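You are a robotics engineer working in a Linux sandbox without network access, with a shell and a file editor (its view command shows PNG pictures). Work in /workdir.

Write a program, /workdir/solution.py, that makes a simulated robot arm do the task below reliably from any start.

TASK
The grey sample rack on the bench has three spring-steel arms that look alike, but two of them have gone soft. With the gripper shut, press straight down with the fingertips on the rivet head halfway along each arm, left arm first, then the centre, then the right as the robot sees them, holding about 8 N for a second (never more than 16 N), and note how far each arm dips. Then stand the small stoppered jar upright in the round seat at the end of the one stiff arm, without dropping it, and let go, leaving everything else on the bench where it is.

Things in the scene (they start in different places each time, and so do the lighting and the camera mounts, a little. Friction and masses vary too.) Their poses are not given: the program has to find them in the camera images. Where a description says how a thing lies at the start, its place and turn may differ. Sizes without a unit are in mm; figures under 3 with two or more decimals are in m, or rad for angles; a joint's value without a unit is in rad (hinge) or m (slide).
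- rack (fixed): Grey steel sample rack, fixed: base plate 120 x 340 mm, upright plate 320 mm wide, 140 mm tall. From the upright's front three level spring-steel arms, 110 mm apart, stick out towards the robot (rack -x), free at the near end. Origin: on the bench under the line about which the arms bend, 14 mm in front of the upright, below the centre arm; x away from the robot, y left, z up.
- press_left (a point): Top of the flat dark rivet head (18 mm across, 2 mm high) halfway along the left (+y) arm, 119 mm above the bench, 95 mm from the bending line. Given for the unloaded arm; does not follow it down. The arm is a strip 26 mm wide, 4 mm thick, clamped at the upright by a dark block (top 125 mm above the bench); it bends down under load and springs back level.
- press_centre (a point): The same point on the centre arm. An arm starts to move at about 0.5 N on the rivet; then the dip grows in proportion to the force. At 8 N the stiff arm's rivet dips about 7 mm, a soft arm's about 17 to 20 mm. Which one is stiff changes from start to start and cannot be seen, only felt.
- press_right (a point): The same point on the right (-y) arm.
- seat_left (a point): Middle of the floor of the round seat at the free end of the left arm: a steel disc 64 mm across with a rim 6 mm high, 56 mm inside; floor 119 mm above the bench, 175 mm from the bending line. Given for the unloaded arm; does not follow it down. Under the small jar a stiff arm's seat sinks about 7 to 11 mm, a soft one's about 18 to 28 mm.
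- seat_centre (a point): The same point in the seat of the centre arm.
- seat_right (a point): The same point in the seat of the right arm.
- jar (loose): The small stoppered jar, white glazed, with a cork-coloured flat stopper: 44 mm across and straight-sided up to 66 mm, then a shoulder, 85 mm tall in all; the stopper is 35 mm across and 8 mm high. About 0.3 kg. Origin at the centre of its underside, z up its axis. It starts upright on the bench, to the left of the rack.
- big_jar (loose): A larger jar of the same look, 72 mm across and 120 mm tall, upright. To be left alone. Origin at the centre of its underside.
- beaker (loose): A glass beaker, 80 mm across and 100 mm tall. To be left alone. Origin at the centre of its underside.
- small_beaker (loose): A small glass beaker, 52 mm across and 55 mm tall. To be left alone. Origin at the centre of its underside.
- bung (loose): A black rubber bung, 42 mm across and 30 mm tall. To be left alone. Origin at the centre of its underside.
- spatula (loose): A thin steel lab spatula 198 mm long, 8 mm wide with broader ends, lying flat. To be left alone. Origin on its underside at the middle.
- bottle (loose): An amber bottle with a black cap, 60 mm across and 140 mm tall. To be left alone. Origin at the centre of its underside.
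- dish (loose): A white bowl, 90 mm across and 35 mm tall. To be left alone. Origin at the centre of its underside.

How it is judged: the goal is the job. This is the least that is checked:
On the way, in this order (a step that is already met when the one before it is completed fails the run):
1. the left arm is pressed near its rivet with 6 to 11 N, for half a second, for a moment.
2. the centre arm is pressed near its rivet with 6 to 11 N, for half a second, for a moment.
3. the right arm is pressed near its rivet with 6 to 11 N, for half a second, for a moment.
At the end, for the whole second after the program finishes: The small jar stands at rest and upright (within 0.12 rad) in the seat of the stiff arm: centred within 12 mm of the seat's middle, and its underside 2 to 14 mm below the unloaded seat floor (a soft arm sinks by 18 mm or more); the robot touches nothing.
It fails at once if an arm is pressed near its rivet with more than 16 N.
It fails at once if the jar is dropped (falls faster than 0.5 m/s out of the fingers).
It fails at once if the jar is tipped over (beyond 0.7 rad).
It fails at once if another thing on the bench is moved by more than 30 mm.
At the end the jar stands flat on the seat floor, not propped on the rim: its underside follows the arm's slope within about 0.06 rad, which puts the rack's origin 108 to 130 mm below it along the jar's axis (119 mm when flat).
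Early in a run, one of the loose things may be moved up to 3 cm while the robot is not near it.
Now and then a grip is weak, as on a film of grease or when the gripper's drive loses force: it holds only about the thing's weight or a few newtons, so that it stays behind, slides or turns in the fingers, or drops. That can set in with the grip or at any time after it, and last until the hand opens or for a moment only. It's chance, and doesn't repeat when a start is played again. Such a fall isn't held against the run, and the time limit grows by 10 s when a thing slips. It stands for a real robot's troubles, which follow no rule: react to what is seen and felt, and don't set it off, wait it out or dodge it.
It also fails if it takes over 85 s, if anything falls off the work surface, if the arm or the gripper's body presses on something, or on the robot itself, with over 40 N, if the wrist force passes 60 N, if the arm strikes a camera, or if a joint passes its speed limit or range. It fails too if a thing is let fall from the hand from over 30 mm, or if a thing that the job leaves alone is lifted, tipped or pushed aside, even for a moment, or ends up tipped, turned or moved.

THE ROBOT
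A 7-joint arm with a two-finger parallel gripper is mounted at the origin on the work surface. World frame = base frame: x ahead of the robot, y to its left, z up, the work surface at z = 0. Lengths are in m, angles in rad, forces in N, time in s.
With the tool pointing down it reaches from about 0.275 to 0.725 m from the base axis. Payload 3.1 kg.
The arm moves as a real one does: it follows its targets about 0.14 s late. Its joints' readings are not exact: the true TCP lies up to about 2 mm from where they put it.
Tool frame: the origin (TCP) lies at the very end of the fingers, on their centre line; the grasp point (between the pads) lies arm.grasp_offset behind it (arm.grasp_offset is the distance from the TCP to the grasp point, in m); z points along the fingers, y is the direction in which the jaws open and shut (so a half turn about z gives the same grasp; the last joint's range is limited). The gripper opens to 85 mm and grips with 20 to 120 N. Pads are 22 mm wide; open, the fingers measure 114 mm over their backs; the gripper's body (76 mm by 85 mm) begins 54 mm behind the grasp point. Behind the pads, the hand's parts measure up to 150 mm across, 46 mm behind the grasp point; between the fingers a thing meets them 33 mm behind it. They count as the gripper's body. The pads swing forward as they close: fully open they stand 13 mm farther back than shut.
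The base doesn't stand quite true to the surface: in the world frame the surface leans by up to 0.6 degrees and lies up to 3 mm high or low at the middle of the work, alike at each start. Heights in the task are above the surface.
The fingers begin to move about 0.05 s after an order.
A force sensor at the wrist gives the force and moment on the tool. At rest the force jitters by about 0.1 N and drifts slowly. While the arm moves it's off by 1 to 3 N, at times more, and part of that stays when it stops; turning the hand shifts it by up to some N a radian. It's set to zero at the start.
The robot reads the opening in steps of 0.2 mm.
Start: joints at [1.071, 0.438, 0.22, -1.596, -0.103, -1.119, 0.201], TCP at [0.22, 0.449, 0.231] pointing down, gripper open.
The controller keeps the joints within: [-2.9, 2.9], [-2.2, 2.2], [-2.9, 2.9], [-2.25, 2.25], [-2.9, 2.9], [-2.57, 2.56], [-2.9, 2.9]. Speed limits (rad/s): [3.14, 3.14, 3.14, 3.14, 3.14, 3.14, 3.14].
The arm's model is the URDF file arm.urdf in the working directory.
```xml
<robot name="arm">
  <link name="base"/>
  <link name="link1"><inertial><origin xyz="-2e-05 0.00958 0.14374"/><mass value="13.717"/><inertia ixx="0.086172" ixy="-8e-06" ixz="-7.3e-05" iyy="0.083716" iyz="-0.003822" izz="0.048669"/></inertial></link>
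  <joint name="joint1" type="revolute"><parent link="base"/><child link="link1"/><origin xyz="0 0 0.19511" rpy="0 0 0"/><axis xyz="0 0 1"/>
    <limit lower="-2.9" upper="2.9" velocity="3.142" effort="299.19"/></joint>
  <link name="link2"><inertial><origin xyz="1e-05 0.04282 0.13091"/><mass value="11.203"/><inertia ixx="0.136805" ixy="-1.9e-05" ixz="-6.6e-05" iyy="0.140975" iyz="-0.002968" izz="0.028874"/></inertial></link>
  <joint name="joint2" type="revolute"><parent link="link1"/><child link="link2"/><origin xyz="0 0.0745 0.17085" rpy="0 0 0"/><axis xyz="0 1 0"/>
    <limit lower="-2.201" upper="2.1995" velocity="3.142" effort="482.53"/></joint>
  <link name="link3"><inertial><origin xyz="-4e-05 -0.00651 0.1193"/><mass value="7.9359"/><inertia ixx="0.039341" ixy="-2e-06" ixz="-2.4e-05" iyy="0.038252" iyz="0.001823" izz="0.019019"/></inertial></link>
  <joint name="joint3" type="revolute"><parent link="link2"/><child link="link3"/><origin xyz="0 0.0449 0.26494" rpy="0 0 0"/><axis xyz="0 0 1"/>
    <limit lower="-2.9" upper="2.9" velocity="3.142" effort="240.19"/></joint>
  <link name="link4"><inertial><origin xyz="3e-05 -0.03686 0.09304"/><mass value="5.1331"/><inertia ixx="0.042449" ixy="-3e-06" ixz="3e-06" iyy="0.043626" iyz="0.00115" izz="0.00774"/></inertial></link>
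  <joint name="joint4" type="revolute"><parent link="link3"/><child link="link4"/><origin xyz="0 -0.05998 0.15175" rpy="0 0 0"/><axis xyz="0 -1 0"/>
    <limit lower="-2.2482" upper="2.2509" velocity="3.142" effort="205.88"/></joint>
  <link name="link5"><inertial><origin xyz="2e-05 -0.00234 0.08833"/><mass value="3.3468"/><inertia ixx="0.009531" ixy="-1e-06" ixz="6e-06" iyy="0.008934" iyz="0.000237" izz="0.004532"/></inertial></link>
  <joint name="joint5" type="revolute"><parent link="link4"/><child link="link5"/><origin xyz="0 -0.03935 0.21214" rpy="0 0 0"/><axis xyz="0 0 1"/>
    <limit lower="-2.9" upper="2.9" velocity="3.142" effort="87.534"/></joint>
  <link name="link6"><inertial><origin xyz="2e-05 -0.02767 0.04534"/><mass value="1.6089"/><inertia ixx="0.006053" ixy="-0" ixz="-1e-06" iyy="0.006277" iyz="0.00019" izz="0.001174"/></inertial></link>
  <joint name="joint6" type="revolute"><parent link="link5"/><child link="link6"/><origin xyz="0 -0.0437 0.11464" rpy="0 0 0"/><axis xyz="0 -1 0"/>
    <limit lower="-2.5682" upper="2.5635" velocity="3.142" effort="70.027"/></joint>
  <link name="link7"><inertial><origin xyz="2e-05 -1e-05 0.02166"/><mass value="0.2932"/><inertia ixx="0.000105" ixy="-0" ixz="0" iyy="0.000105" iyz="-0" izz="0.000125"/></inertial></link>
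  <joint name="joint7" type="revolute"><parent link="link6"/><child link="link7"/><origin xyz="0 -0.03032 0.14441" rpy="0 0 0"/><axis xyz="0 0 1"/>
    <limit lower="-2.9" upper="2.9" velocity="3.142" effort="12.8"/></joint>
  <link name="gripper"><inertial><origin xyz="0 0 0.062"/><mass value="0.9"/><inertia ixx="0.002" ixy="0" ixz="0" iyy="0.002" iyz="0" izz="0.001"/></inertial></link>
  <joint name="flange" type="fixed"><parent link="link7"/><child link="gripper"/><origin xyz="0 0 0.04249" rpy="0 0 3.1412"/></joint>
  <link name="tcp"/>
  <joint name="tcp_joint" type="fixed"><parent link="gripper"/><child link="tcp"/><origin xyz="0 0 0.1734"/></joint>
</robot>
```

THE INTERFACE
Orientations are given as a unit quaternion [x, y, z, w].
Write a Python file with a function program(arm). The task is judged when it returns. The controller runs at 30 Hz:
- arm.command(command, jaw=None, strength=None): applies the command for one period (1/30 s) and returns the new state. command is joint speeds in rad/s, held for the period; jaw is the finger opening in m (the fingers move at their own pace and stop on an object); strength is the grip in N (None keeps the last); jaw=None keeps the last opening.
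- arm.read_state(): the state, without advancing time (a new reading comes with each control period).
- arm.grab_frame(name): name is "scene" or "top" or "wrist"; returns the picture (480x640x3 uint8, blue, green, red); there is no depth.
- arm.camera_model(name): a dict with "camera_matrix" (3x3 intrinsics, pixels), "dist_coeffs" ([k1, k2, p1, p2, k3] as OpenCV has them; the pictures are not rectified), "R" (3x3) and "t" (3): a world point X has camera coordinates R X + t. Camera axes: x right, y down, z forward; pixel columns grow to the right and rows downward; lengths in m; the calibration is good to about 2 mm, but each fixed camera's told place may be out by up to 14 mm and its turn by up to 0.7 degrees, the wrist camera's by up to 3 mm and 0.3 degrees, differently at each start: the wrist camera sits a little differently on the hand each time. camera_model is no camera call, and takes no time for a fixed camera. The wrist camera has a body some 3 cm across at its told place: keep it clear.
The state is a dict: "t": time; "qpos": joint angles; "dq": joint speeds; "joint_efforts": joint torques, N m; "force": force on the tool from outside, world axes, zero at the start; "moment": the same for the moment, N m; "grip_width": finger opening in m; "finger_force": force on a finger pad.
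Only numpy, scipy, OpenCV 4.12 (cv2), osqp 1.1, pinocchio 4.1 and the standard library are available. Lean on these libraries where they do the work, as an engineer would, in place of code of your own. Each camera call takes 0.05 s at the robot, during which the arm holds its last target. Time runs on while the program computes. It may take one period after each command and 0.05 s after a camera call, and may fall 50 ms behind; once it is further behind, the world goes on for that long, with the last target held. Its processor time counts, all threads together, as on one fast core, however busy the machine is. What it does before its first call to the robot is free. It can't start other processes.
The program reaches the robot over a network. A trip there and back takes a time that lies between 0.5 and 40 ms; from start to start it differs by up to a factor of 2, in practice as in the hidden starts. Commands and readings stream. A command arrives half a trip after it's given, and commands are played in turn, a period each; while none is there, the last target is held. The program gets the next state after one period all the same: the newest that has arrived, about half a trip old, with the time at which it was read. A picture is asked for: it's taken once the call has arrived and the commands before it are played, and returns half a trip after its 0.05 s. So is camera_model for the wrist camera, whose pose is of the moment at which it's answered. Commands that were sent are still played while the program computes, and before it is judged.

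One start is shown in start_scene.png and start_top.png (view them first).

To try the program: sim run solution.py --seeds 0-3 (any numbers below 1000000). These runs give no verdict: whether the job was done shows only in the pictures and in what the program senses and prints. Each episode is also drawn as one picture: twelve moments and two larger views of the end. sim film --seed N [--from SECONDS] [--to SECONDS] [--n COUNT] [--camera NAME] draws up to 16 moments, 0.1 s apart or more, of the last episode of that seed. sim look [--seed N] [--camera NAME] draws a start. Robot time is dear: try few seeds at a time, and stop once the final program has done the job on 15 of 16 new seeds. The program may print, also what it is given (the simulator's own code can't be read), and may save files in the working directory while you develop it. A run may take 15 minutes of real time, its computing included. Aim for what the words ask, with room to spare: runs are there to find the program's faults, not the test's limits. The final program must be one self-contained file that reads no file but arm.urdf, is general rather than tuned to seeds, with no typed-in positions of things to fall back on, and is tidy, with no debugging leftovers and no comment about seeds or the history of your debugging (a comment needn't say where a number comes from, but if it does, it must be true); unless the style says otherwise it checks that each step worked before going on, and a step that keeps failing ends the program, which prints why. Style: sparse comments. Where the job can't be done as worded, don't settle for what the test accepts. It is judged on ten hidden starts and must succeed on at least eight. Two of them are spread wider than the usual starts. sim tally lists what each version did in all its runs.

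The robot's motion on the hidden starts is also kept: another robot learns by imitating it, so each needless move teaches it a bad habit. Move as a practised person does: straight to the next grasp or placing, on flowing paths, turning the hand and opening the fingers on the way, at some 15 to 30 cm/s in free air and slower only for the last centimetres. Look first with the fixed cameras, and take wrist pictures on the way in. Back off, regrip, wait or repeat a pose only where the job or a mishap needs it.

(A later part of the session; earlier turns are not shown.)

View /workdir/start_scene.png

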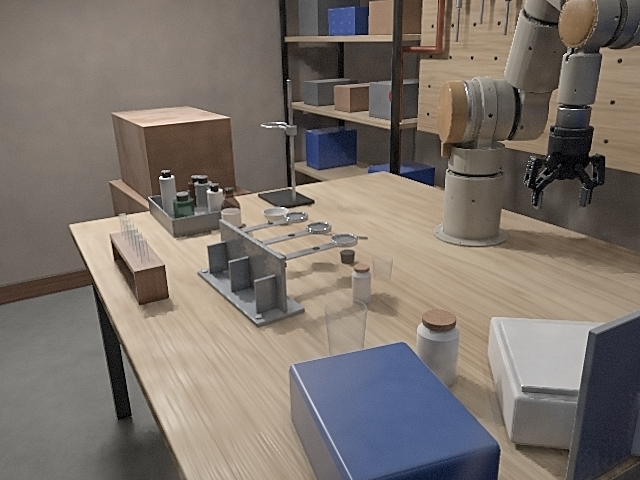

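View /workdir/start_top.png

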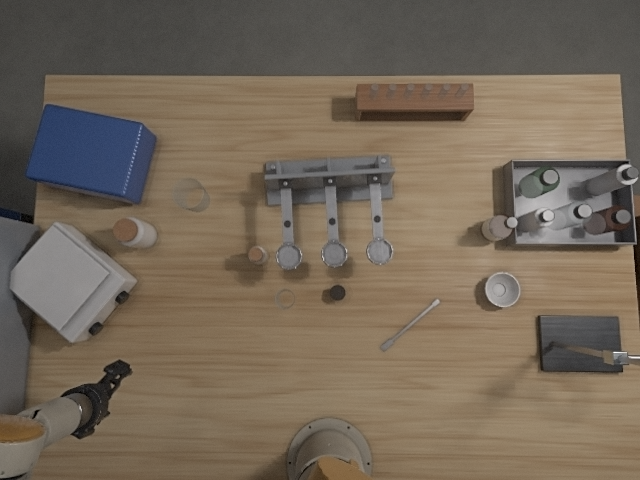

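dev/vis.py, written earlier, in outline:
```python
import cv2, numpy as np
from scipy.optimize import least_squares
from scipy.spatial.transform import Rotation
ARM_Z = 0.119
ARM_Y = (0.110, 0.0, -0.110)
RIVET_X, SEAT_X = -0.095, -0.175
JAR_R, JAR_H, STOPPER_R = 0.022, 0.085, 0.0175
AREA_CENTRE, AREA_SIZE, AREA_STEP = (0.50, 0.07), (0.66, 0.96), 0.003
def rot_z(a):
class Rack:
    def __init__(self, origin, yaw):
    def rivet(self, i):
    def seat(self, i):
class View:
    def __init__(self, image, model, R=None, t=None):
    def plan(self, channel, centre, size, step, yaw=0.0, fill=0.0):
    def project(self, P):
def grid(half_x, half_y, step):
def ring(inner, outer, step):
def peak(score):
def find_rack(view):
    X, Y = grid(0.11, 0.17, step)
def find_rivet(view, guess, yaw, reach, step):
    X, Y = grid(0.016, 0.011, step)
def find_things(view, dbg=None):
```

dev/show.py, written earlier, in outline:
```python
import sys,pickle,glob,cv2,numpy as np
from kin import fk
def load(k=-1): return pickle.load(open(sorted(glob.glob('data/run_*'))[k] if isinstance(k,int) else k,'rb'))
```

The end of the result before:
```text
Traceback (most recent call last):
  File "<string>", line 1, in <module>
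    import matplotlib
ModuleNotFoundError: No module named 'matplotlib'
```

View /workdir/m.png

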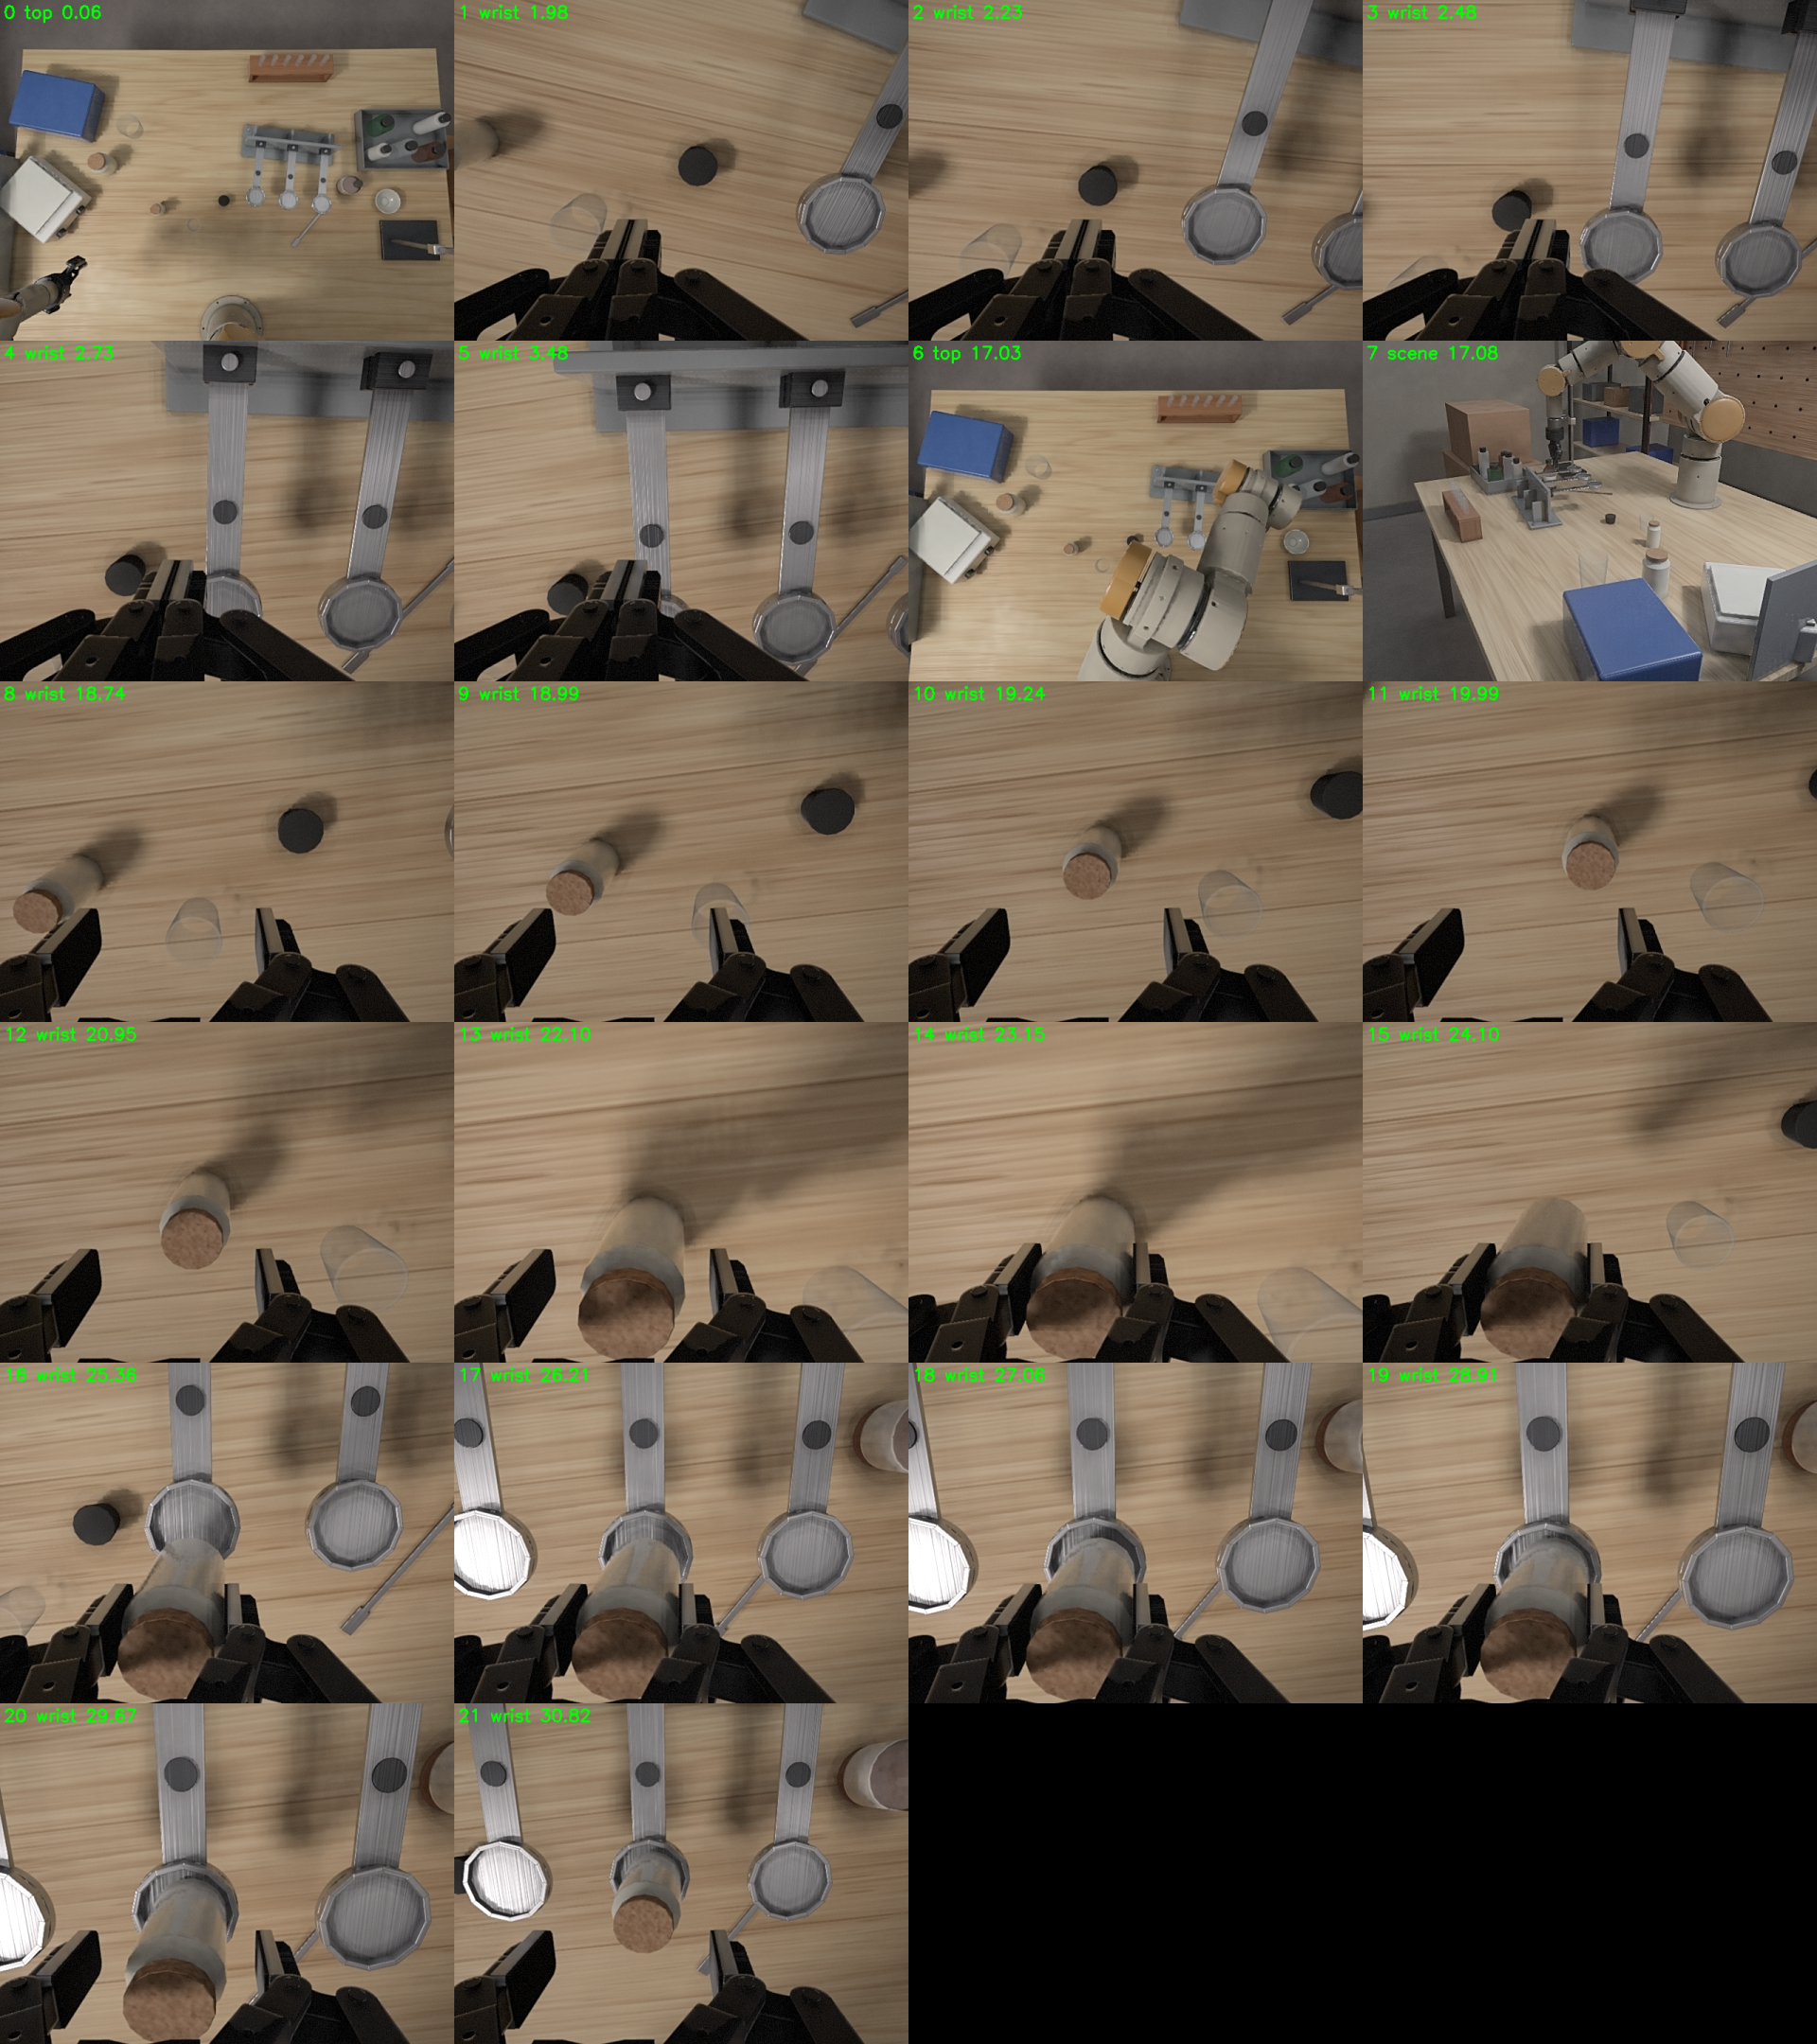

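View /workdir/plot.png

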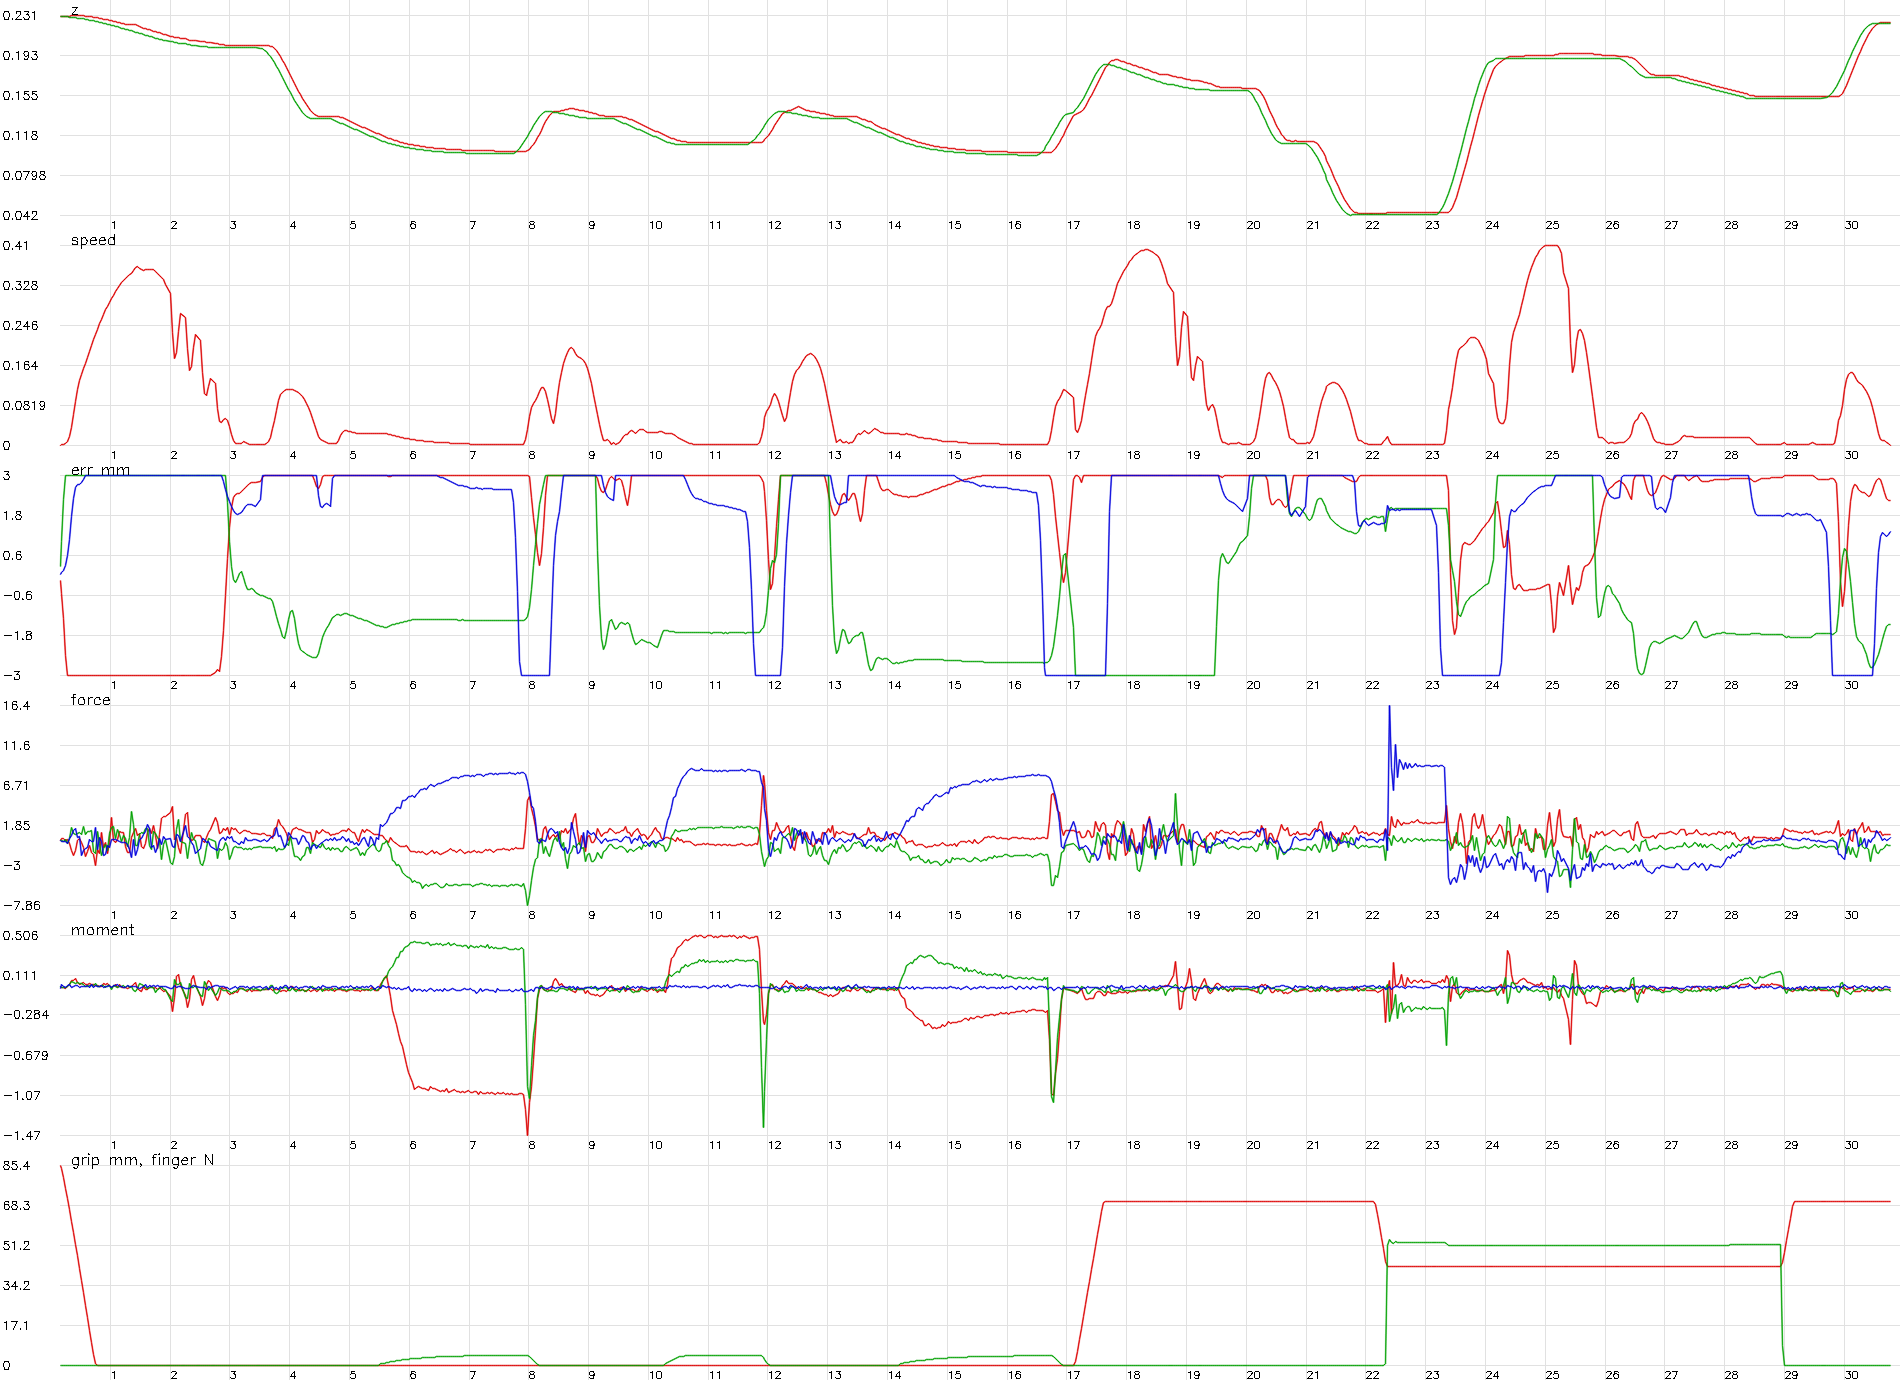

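```bash
cd /workdir; cat > dev/t_time.py <<'E'
import sys; sys.path.insert(0,'dev')
from vis import *; from show import *; import pinocchio as pin
np.set_printoptions(precision=4,suppress=True,linewidth=170)
d=load(0); S=[l[0] for l in d['log']]+[p[3] for p in d['pics']]; S.sort(key=lambda s:s['t']); t=np.array([s['t'] for s in S]); Q=np.array([s['qpos'] for s in S])
wm=d['models']['wrist']; mount=fk(d['pics'][0][2]['qpos']).inverse()*pin.SE3(wm['R'],wm['t']).inverse(); print(mount)
for i in (1,2,3,4,5,16,17,18):
    n,im,b,a,k=d['pics'][i]; print(i,b['t'],a['t'],d['log'][k][0]['t'])
    for off in (-0.075,-0.05,-0.025,0,0.025):
        q=[np.interp(a['t']+off,t,Q[:,j]) for j in range(7)]; C=(fk(q)*mount).inverse(); v=View(im,wm,C.rotation,C.translation)
        print('  ',off,find_rivet(v,np.array([0.5323,-0.0885,0.119]),-0.11,0.025,0.0005),find_rivet(v,np.array([0.521,-0.1969,0.119]),-0.11,0.025,0.0005))
L=d['log']; C=d['pics'][0][2]['qpos']+np.cumsum([l[1] for l in L],0)/30
for tt in (3.4,4.7,7.7,9.4,11.5,16.4,19.9,20.9,22.0,26.2,28.8,30.7):
    k=np.argmin([abs(l[0]['t']-tt) for l in L]); print(tt,L[k][0]['qpos']-C[k],(fk(L[k][0]['qpos']).translation-fk(C[k]).translation)*1e3,L[k][0]['qpos'])
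print([round(l[0]['grip_width'],4) for l in L if 22.1<l[0]['t']<22.6])
for l in L:
    if 5.2<l[0]['t']<6.3 or 10<l[0]['t']<10.9 or 27.5<l[0]['t']<28.9: print(round(l[0]['t'],2),fk(l[0]['qpos']).translation*1e3,l[0]['force'].round(2),round(l[0]['finger_force'],2),l[0]['moment'].round(3))
E
python dev/t_time.py
```

```text
  R =
 0.000459977    -0.957811    -0.287399
           1   0.00036714  0.000376919
-0.000255502      -0.2874     0.957811
  p = 0.0745018 0.0230075   -0.1429

1 1.925 1.975 2.0083
   -0.075 (0.5657399892807007, array([ 0.5295, -0.0736,  0.119 ])) (0.0, array([ 0.494 , -0.2186,  0.119 ]))
   -0.05 (0.5717259645462036, array([ 0.5314, -0.0819,  0.119 ])) (0.0, array([ 0.494 , -0.2186,  0.119 ]))
   -0.025 (0.5816945433616638, array([ 0.5332, -0.0903,  0.119 ])) (0.0, array([ 0.494 , -0.2186,  0.119 ]))
   0 (0.5886445641517639, array([ 0.5346, -0.0986,  0.119 ])) (0.0, array([ 0.494 , -0.2186,  0.119 ]))
   0.025 (0.6008235216140747, array([ 0.5365, -0.1067,  0.119 ])) (0.0, array([ 0.494 , -0.2186,  0.119 ]))
2 2.175 2.225 2.2583
   -0.075 (0.9721755981445312, array([ 0.5307, -0.0806,  0.119 ])) (0.27231431007385254, array([ 0.4984, -0.1793,  0.119 ]))
   -0.05 (0.9703835248947144, array([ 0.5325, -0.0868,  0.119 ])) (0.27092698216438293, array([ 0.5002, -0.1845,  0.119 ]))
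   -0.025 (0.9749977588653564, array([ 0.5349, -0.0932,  0.119 ])) (0.2693566083908081, array([ 0.4996, -0.191 ,  0.119 ]))
   0 (0.9745056629180908, array([ 0.5372, -0.0997,  0.119 ])) (0.2679058611392975, array([ 0.5015, -0.1967,  0.119 ]))
   0.025 (0.9735904932022095, array([ 0.5396, -0.106 ,  0.119 ])) (0.2665485441684723, array([ 0.5017, -0.2027,  0.119 ]))
3 2.425 2.475 2.5083
   -0.075 (0.9721823334693909, array([ 0.5307, -0.0822,  0.119 ])) (0.9364027976989746, array([ 0.5206, -0.1904,  0.119 ]))
   -0.05 (0.9762062430381775, array([ 0.5325, -0.0876,  0.119 ])) (0.9366379976272583, array([ 0.5212, -0.1955,  0.119 ]))
   -0.025 (0.971266508102417, array([ 0.5346, -0.0932,  0.119 ])) (0.9378240704536438, array([ 0.5221, -0.201 ,  0.119 ]))
   0 (0.9742470383644104, array([ 0.5367, -0.0987,  0.119 ])) (0.9329620599746704, array([ 0.5229, -0.2065,  0.119 ]))
   0.025 (0.9713494777679443, array([ 0.5389, -0.1038,  0.119 ])) (0.9366981983184814, array([ 0.524 , -0.2114,  0.119 ]))
4 2.675 2.7333 2.7667
   -0.075 (0.9716334939002991, array([ 0.5311, -0.0862,  0.119 ])) (0.9482096433639526, array([ 0.5204, -0.1946,  0.119 ]))
   -0.05 (0.9714292287826538, array([ 0.5329, -0.0891,  0.119 ])) (0.9507136344909668, array([ 0.5215, -0.1973,  0.119 ]))
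   -0.025 (0.9690714478492737, array([ 0.5347, -0.0922,  0.119 ])) (0.9496014714241028, array([ 0.5224, -0.2002,  0.119 ]))
   0 (0.9703565835952759, array([ 0.5365, -0.0954,  0.119 ])) (0.9542218446731567, array([ 0.5235, -0.2031,  0.119 ]))
   0.025 (0.971569299697876, array([ 0.5379, -0.0981,  0.119 ])) (0.9510424137115479, array([ 0.5243, -0.2057,  0.119 ]))
5 3.4333 3.4833 3.5167
   -0.075 (0.9320749640464783, array([ 0.5323, -0.0884,  0.119 ])) (0.9600912928581238, array([ 0.521 , -0.1967,  0.119 ]))
   -0.05 (0.933712899684906, array([ 0.5323, -0.0884,  0.119 ])) (0.961997389793396, array([ 0.521 , -0.1967,  0.119 ]))
   -0.025 (0.9338220953941345, array([ 0.5323, -0.0885,  0.119 ])) (0.9629998207092285, array([ 0.521 , -0.1968,  0.119 ]))
   0 (0.9335799813270569, array([ 0.5322, -0.0885,  0.119 ])) (0.9634595513343811, array([ 0.521 , -0.1969,  0.119 ]))
   0.025 (0.9336397051811218, array([ 0.5323, -0.0885,  0.119 ])) (0.9635393023490906, array([ 0.521 , -0.1969,  0.119 ]))
16 25.3 25.3583 25.3917
   -0.075 (0.9735979437828064, array([ 0.5317, -0.0808,  0.119 ])) (0.9584865570068359, array([ 0.5199, -0.189 ,  0.119 ]))
   -0.05 (0.9705308675765991, array([ 0.5321, -0.0903,  0.119 ])) (0.9548004269599915, array([ 0.5201, -0.1985,  0.119 ]))
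   -0.025 (0.972323477268219, array([ 0.5325, -0.0992,  0.119 ])) (0.9597196578979492, array([ 0.5205, -0.2074,  0.119 ]))
   0 (0.9725330471992493, array([ 0.5328, -0.1081,  0.119 ])) (0.9592520594596863, array([ 0.5207, -0.2164,  0.119 ]))
   0.025 (0.689512312412262, array([ 0.5335, -0.1135,  0.119 ])) (0.6502237915992737, array([ 0.521 , -0.2218,  0.119 ]))
17 26.1583 26.2083 26.2417
   -0.075 (0.7092864513397217, array([ 0.5434, -0.0667,  0.119 ])) (0.9737311005592346, array([ 0.5195, -0.1967,  0.119 ]))
   -0.05 (1.0, array([ 0.5354, -0.0641,  0.119 ])) (0.9744853377342224, array([ 0.5195, -0.1967,  0.119 ]))
   -0.025 (0.7880960702896118, array([ 0.5355, -0.0647,  0.119 ])) (0.9743773341178894, array([ 0.5196, -0.1968,  0.119 ]))
   0 (0.8275008797645569, array([ 0.5473, -0.0672,  0.119 ])) (0.9736135601997375, array([ 0.5196, -0.1968,  0.119 ]))
   0.025 (1.0, array([ 0.556, -0.069,  0.119])) (0.9705548882484436, array([ 0.5195, -0.1969,  0.119 ]))
18 27.0083 27.0583 27.0917
   -0.075 (0.2560071349143982, array([ 0.5274, -0.0825,  0.119 ])) (0.967314600944519, array([ 0.5195, -0.197 ,  0.119 ]))
   -0.05 (0.2560698688030243, array([ 0.5274, -0.0825,  0.119 ])) (0.9680519700050354, array([ 0.5194, -0.1969,  0.119 ]))
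   -0.025 (0.25606414675712585, array([ 0.5275, -0.0825,  0.119 ])) (0.9680731296539307, array([ 0.5194, -0.1969,  0.119 ]))
   0 (0.2559610605239868, array([ 0.5275, -0.0825,  0.119 ])) (0.9679866433143616, array([ 0.5194, -0.1969,  0.119 ]))
   0.025 (0.8916289210319519, array([ 0.5349, -0.0737,  0.119 ])) (0.9677265286445618, array([ 0.5194, -0.1969,  0.119 ]))
3.4 [ 0.0006 -0.0006 -0.001   0.0054 -0.0003  0.0002 -0.0001] [ 2.7846 -0.4753  2.1051] [ 0.0059  0.6862 -0.1247 -1.3117  0.0857 -1.1426 -0.0006]
4.7 [-0.0007 -0.0002 -0.0008  0.0067 -0.0014 -0.0003  0.0001] [ 3.4235 -1.4231  2.0822] [ 0.0084  0.7548 -0.1284 -1.4168  0.1045 -0.9701 -0.0401]
7.7 [ 0.0015 -0.0008 -0.0023  0.0067 -0.0027 -0.0003  0.0001] [ 3.719  -1.3967  2.5835] [ 0.0084  0.8022 -0.1257 -1.4433  0.111  -0.8959 -0.0463]
9.4 [ 0.0004 -0.001  -0.0011  0.0055 -0.0008  0.0002  0.0003] [ 2.9433 -1.3618  2.2804] [-0.2074  0.7802 -0.1056 -1.3566  0.0864 -1.0025 -0.225 ]
11.5 [ 0.     -0.0002 -0.001   0.0063 -0.0015 -0.0003 -0.0001] [ 3.0323 -1.7702  1.9971] [-0.2085  0.8146 -0.1039 -1.3759  0.0906 -0.9495 -0.2293]
16.4 [-0.0007 -0.0008 -0.0004  0.007  -0.0015  0.0002  0.    ] [ 3.1274 -2.6752  2.5322] [-0.4228  0.8878 -0.0586 -1.2396  0.052  -1.0077 -0.3835]
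19.9 [-0.0007 -0.0006 -0.0013  0.0055 -0.001  -0.      0.    ] [3.1301 0.943  1.9866] [ 0.7853  0.6371 -0.1631 -1.5575  0.1171 -0.9504  0.6905]
20.9 [ 0.0009  0.0003 -0.001   0.0073 -0.002  -0.0009  0.0003] [3.4268 1.9893 1.7863] [ 0.752   0.6975 -0.1609 -1.6381  0.1397 -0.8111  0.6342]
22.0 [-0.0001 -0.0004 -0.0011  0.0064 -0.0014 -0.0005  0.    ] [3.6337 1.6569 1.6491] [ 0.7348  0.8147 -0.137  -1.6763  0.1612 -0.6553  0.6159]
26.2 [ 0.0026 -0.0017 -0.0016  0.0046 -0.001   0.0003  0.0002] [ 2.749  -0.6447  2.3041] [-0.1626  0.5854 -0.2005 -1.5517  0.1285 -1.0109 -0.2965]
28.8 [-0.0002 -0.0001 -0.001   0.0061 -0.0013 -0.0002 -0.    ] [ 2.9062 -1.8091  1.81  ] [-0.1698  0.639  -0.1936 -1.5941  0.1432 -0.9164 -0.3094]
30.7 [-0.0012  0.0005 -0.0002  0.0048 -0.0005  0.001  -0.0003] [ 2.2939 -1.5845  1.1916] [-0.1651  0.5472 -0.201  -1.506   0.1164 -1.0949 -0.2862]
[0.07, 0.0686, 0.0643, 0.0594, 0.0546, 0.0496, 0.0444, 0.0422, 0.0422, 0.0422, 0.0422, 0.0422, 0.0422, 0.0422]
5.22 [535.34   -89.9016 125.0202] [ 1.35 -1.51  0.22] 0.0 [-0.036 -0.036 -0.003]
5.25 [535.3364 -89.9185 124.2087] [ 0.89 -1.87  0.29] 0.0 [-0.037 -0.03  -0.012]
5.28 [535.3277 -89.9421 123.3937] [ 1.28 -1.27 -0.25] 0.0 [-0.036 -0.03  -0.006]
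5.32 [535.3213 -89.974  122.5751] [ 1.24 -0.95 -0.73] 0.0 [-0.047 -0.033 -0.007]
5.35 [535.3117 -89.9962 121.7642] [ 1.02 -0.71  0.45] 0.0 [-0.026 -0.038  0.006]
5.38 [535.3094 -90.0174 120.9566] [ 0.83 -0.55  0.07] 0.0 [-0.01  -0.029 -0.006]
5.42 [535.3087 -90.0439 120.1488] [ 0.72 -0.55 -0.58] 0.0 [-0.039 -0.02  -0.031]
5.45 [535.3101 -90.0698 119.348 ] [ 0.71 -1.07  0.28] 0.0 [-0.041 -0.043 -0.013]
5.48 [535.3023 -90.0934 118.5388] [ 0.71 -1.31  0.09] 0.0 [-0.04  -0.031 -0.006]
5.52 [535.2968 -90.12   117.736 ] [ 0.52 -1.24  1.94] 0.8 [ 0.014 -0.008 -0.025]
5.55 [535.269  -90.1248 116.9652] [ 0.6  -0.34  1.72] 0.52 [0.046 0.048 0.004]
5.58 [535.2499 -90.128  116.1988] [ 0.16 -0.43  1.92] 0.79 [ 0.072  0.087 -0.005]
5.62 [535.2341 -90.1274 115.4321] [0.01 0.03 2.15] 0.98 [ 0.102  0.086 -0.008]
5.65 [535.2255 -90.113  114.6889] [-0.29 -0.59  2.69] 1.17 [ 0.012  0.147 -0.   ]
5.68 [535.2279 -90.0848 113.9704] [ 0.3  -0.98  3.2 ] 1.34 [-0.103  0.174 -0.017]
5.72 [535.2343 -90.0624 113.2844] [ 0.03 -2.44  3.27] 1.5 [-0.244  0.195 -0.022]
5.75 [535.242  -90.0392 112.63  ] [-0.22 -2.54  3.55] 1.65 [-0.31   0.235 -0.012]
5.78 [535.2588 -90.0254 112.0239] [-0.42 -3.02  3.93] 1.8 [-0.373  0.283 -0.03 ]
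5.82 [535.2731 -90.0074 111.4519] [-0.65 -2.99  3.98] 1.93 [-0.462  0.289 -0.016]
5.85 [535.2926 -89.9969 110.9158] [-0.7  -3.27  3.91] 2.05 [-0.548  0.344 -0.03 ]
5.88 [535.3123 -89.9768 110.4077] [-0.8  -3.92  4.84] 2.17 [-0.594  0.348 -0.029]
5.92 [535.3385 -89.963  109.9279] [-0.75 -4.17  4.81] 2.28 [-0.685  0.379 -0.026]
5.95 [535.3584 -89.9495 109.4676] [-0.58 -4.38  4.98] 2.39 [-0.768  0.392 -0.022]
5.98 [535.3829 -89.9301 109.024 ] [-0.98 -4.49  5.31] 2.49 [-0.847  0.401  0.001]
6.02 [535.4103 -89.926  108.6087] [-1.32 -4.69  5.3 ] 2.59 [-0.903  0.428 -0.039]
6.05 [535.4372 -89.8875 108.2149] [-1.37 -5.07  5.44] 2.68 [-0.954  0.436 -0.051]
6.08 [535.4575 -89.8879 107.8549] [-1.31 -4.92  5.22] 2.76 [-1.017  0.439 -0.021]
6.12 [535.4808 -89.8888 107.5285] [-1.47 -5.09  5.49] 2.83 [-0.996  0.433 -0.04 ]
6.15 [535.4992 -89.8912 107.2259] [-1.41 -5.18  5.84] 2.9 [-0.987  0.431 -0.029]
6.18 [535.5207 -89.893  106.937 ] [-1.47 -5.31  6.2 ] 2.97 [-0.995  0.437 -0.036]
6.22 [535.547  -89.8957 106.6545] [-1.39 -5.89  6.19] 3.04 [-1.012  0.421 -0.048]
6.25 [535.5589 -89.8991 106.3754] [-1.59 -5.51  6.22] 3.11 [-1.005  0.42  -0.033]
6.28 [535.5852 -89.8974 106.1133] [-1.76 -5.42  6.2 ] 3.17 [-1.016  0.431 -0.048]
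10.02 [ 524.0208 -199.9977  123.8189] [ 0.45 -0.39 -0.7 ] 0.0 [-0.035 -0.031 -0.021]
10.05 [ 524.0146 -200.0274  122.9814] [ 0.74 -0.15 -0.25] 0.0 [-0.02  -0.009 -0.015]
10.08 [ 523.9971 -200.08    122.1459] [ 1.14 -0.4  -0.03] 0.0 [-0.039 -0.021 -0.009]
10.12 [ 523.9747 -200.1313  121.3067] [ 1.55 -0.83 -0.4 ] 0.0 [-0.025 -0.039 -0.013]
10.15 [ 523.9529 -200.1427  120.4568] [ 1.09 -0.29 -0.32] 0.0 [-0.06  -0.04  -0.008]
10.18 [ 523.9656 -199.988   119.5755] [ 0.88 -0.35 -0.08] 0.0 [-0.039 -0.028  0.001]
10.22 [ 523.9674 -199.7988  118.6775] [ 0.26 -0.65 -0.06] 0.0 [-0.04  -0.038 -0.019]
10.25 [ 523.9721 -199.6503  117.783 ] [ 0.11 -0.63  0.05] 0.0 [-0.036 -0.04  -0.015]
10.28 [ 523.9477 -199.6329  116.9605] [ 0.34 -1.42  1.36] 0.75 [-0.06   0.033 -0.013]
10.32 [ 523.924  -199.6456  116.1976] [ 0.33 -1.11  2.41] 1.18 [ 0.018  0.085 -0.023]
10.35 [ 523.9063 -199.6611  115.426 ] [ 0.25 -0.59  3.01] 1.63 [0.171 0.113 0.004]
10.38 [ 523.8873 -199.6796  114.6432] [0.15 0.46 3.92] 2.08 [ 0.276  0.096 -0.006]
10.42 [ 523.8791 -199.6789  113.8954] [0.09 0.87 5.23] 2.48 [ 0.295  0.114 -0.006]
10.45 [ 523.8845 -199.6894  113.234 ] [-0.1   1.25  5.32] 2.84 [0.333 0.134 0.003]
10.48 [ 523.8849 -199.6941  112.6465] [0.39 1.03 6.29] 3.16 [ 0.381  0.143 -0.001]
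10.52 [ 523.89   -199.6966  112.1419] [0.   1.04 6.79] 3.43 [0.394 0.141 0.002]
10.55 [ 523.8995 -199.7005  111.7358] [0.07 1.17 7.39] 3.64 [ 0.409  0.181 -0.013]
10.58 [ 523.9075 -199.703   111.418 ] [-0.25  1.22  7.78] 3.8 [0.44  0.182 0.003]
10.62 [ 523.9153 -199.7023  111.1663] [-0.12  1.14  7.94] 3.93 [ 0.46   0.213 -0.017]
10.65 [ 523.9193 -199.709   110.9764] [-0.09  1.21  8.35] 4.03 [0.454 0.194 0.001]
10.68 [ 523.9246 -199.7087  110.835 ] [-0.1   1.38  8.54] 4.1 [ 0.463  0.205 -0.009]
10.72 [ 523.928  -199.7127  110.7446] [-0.33  1.36  8.65] 4.14 [0.478 0.222 0.001]
10.75 [ 523.9294 -199.7108  110.6882] [-0.56  1.43  8.56] 4.17 [0.492 0.226 0.   ]
10.78 [ 523.9364 -199.7126  110.6614] [-0.58  1.35  8.51] 4.18 [0.501 0.237 0.   ]
10.82 [ 523.9324 -199.7162  110.6587] [-0.53  1.52  8.47] 4.17 [0.494 0.239 0.001]
10.85 [ 523.9326 -199.7173  110.6653] [-0.57  1.55  8.45] 4.17 [ 0.504  0.261 -0.014]
10.88 [ 523.9288 -199.7139  110.6655] [-0.57  1.59  8.66] 4.17 [ 0.505  0.247 -0.011]
27.52 [ 444.3065 -191.1195  168.7499] [ 1.34 -0.35 -3.06] 51.19 [-0.    -0.047 -0.004]
27.56 [ 444.2545 -191.2764  168.2539] [ 0.94 -0.74 -3.35] 51.19 [-0.017 -0.037 -0.004]
27.59 [ 444.1671 -191.4494  167.7613] [ 0.71 -0.35 -3.  ] 51.19 [-0.048 -0.038 -0.002]
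27.62 [ 444.1173 -191.5523  167.2781] [ 0.67 -0.88 -2.79] 51.19 [-0.028 -0.023 -0.01 ]
27.66 [ 444.1109 -191.5794  166.7826] [ 0.84 -0.53 -3.16] 51.19 [-0.035 -0.028  0.001]
27.69 [ 444.1152 -191.575   166.2802] [ 0.85 -0.92 -3.64] 51.19 [-0.032 -0.041 -0.012]
27.73 [ 444.1233 -191.5573  165.7713] [ 0.61 -0.73 -3.47] 51.19 [-0.017 -0.033 -0.003]
27.76 [ 444.1442 -191.5288  165.2661] [ 0.74 -0.56 -2.98] 51.19 [-0.035 -0.048 -0.003]
27.79 [ 444.1584 -191.5118  164.7651] [ 0.85 -0.57 -3.02] 51.19 [-0.025 -0.023 -0.012]
27.82 [ 444.1738 -191.4894  164.2615] [ 0.84 -0.8  -3.14] 51.19 [-0.029 -0.031 -0.008]
27.86 [ 444.1826 -191.4767  163.7594] [ 0.7  -0.96 -3.14] 51.19 [-0.013 -0.055 -0.006]
27.89 [ 444.1849 -191.4661  163.2553] [ 1.04 -0.96 -3.24] 51.19 [-0.008 -0.036 -0.01 ]
27.93 [ 444.1914 -191.458   162.7547] [ 0.92 -1.21 -3.36] 51.19 [-0.012 -0.037 -0.002]
27.96 [ 444.1974 -191.4503  162.2548] [ 0.95 -0.98 -3.06] 51.2 [-0.021 -0.013 -0.012]
27.99 [ 444.1913 -191.4524  161.7711] [ 0.7  -0.79 -2.65] 51.2 [-0.021  0.005 -0.015]
28.02 [ 444.1953 -191.4583  161.2903] [ 1.   -0.59 -2.26] 51.21 [-0.008 -0.008 -0.021]
28.06 [ 444.1967 -191.4654  160.8023] [ 0.96 -0.97 -1.91] 51.23 [-0.013  0.008 -0.017]
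28.09 [ 444.2079 -191.4714  160.3151] [ 1.11 -0.71 -2.25] 51.24 [-0.005  0.009 -0.007]
28.12 [ 444.2094 -191.4756  159.8241] [ 0.75 -0.3  -1.76] 51.26 [-0.002  0.024 -0.013]
28.16 [ 444.2143 -191.4805  159.3324] [ 0.91 -0.67 -2.01] 51.27 [-0.006  0.028 -0.017]
28.19 [ 444.2061 -191.4852  158.8339] [ 0.39 -0.88 -1.62] 51.29 [0.005 0.032 0.012]
28.23 [ 444.2091 -191.4864  158.3383] [ 0.15 -0.56 -1.39] 51.3 [-0.011  0.049 -0.026]
28.26 [ 444.2083 -191.4855  157.8385] [-0.21 -0.64 -1.53] 51.32 [ 0.016  0.066 -0.014]
28.29 [ 444.2052 -191.4868  157.3392] [ 0.08 -0.5  -0.94] 51.34 [ 0.021  0.054 -0.014]
28.32 [ 444.2033 -191.4892  156.8384] [ 0.28 -0.46 -0.65] 51.35 [ 0.016  0.081 -0.01 ]
28.36 [ 444.2044 -191.4859  156.3373] [ 0.21 -0.48 -0.35] 51.37 [ 0.014  0.074 -0.005]
28.39 [ 444.2049 -191.4922  155.8406] [ 0.46 -0.65 -0.36] 51.39 [ 0.028  0.08  -0.004]
28.43 [ 444.2004 -191.4914  155.3428] [-0.19 -0.83  0.13] 51.4 [0.016 0.084 0.018]
28.46 [ 444.1739 -191.4786  154.8838] [-0.12 -0.93 -0.52] 51.4 [-0.007  0.077 -0.006]
28.49 [ 444.1375 -191.4769  154.5416] [ 0.41 -1.01 -0.52] 51.42 [-0.008  0.049 -0.013]
28.52 [ 444.1375 -191.478   154.3655] [ 0.37 -0.97 -0.24] 51.43 [-0.031  0.029 -0.011]
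28.56 [ 444.1546 -191.4835  154.3091] [ 0.32 -0.94 -0.18] 51.43 [-0.013  0.049 -0.013]
28.59 [ 444.1799 -191.4829  154.3046] [ 0.35 -0.83 -0.18] 51.43 [-0.021  0.099 -0.011]
28.62 [ 444.2036 -191.4867  154.3198] [ 0.35 -0.65 -0.19] 51.43 [ 0.02   0.087 -0.004]
28.66 [ 444.2126 -191.4897  154.3171] [ 0.39 -0.8   0.04] 51.43 [ 0.016  0.088 -0.016]
28.69 [ 444.2106 -191.4849  154.3011] [ 0.27 -0.72 -0.  ] 51.43 [ 0.009  0.1   -0.006]
28.73 [ 444.2183 -191.492   154.2971] [ 0.23 -0.66 -0.02] 51.43 [ 0.02   0.102 -0.015]
28.76 [ 444.2261 -191.4906  154.3024] [ 0.26 -0.62  0.05] 51.43 [ 0.008  0.116 -0.007]
28.79 [ 444.2341 -191.4923  154.31  ] [ 0.28 -0.62  0.02] 51.44 [ 0.025  0.125 -0.001]
28.82 [ 444.2359 -191.4901  154.3047] [ 0.06 -0.68 -0.05] 51.44 [ 0.015  0.121 -0.018]
28.86 [ 444.2347 -191.4922  154.2997] [ 0.28 -0.52  0.02] 51.44 [ 0.02   0.139 -0.018]
```

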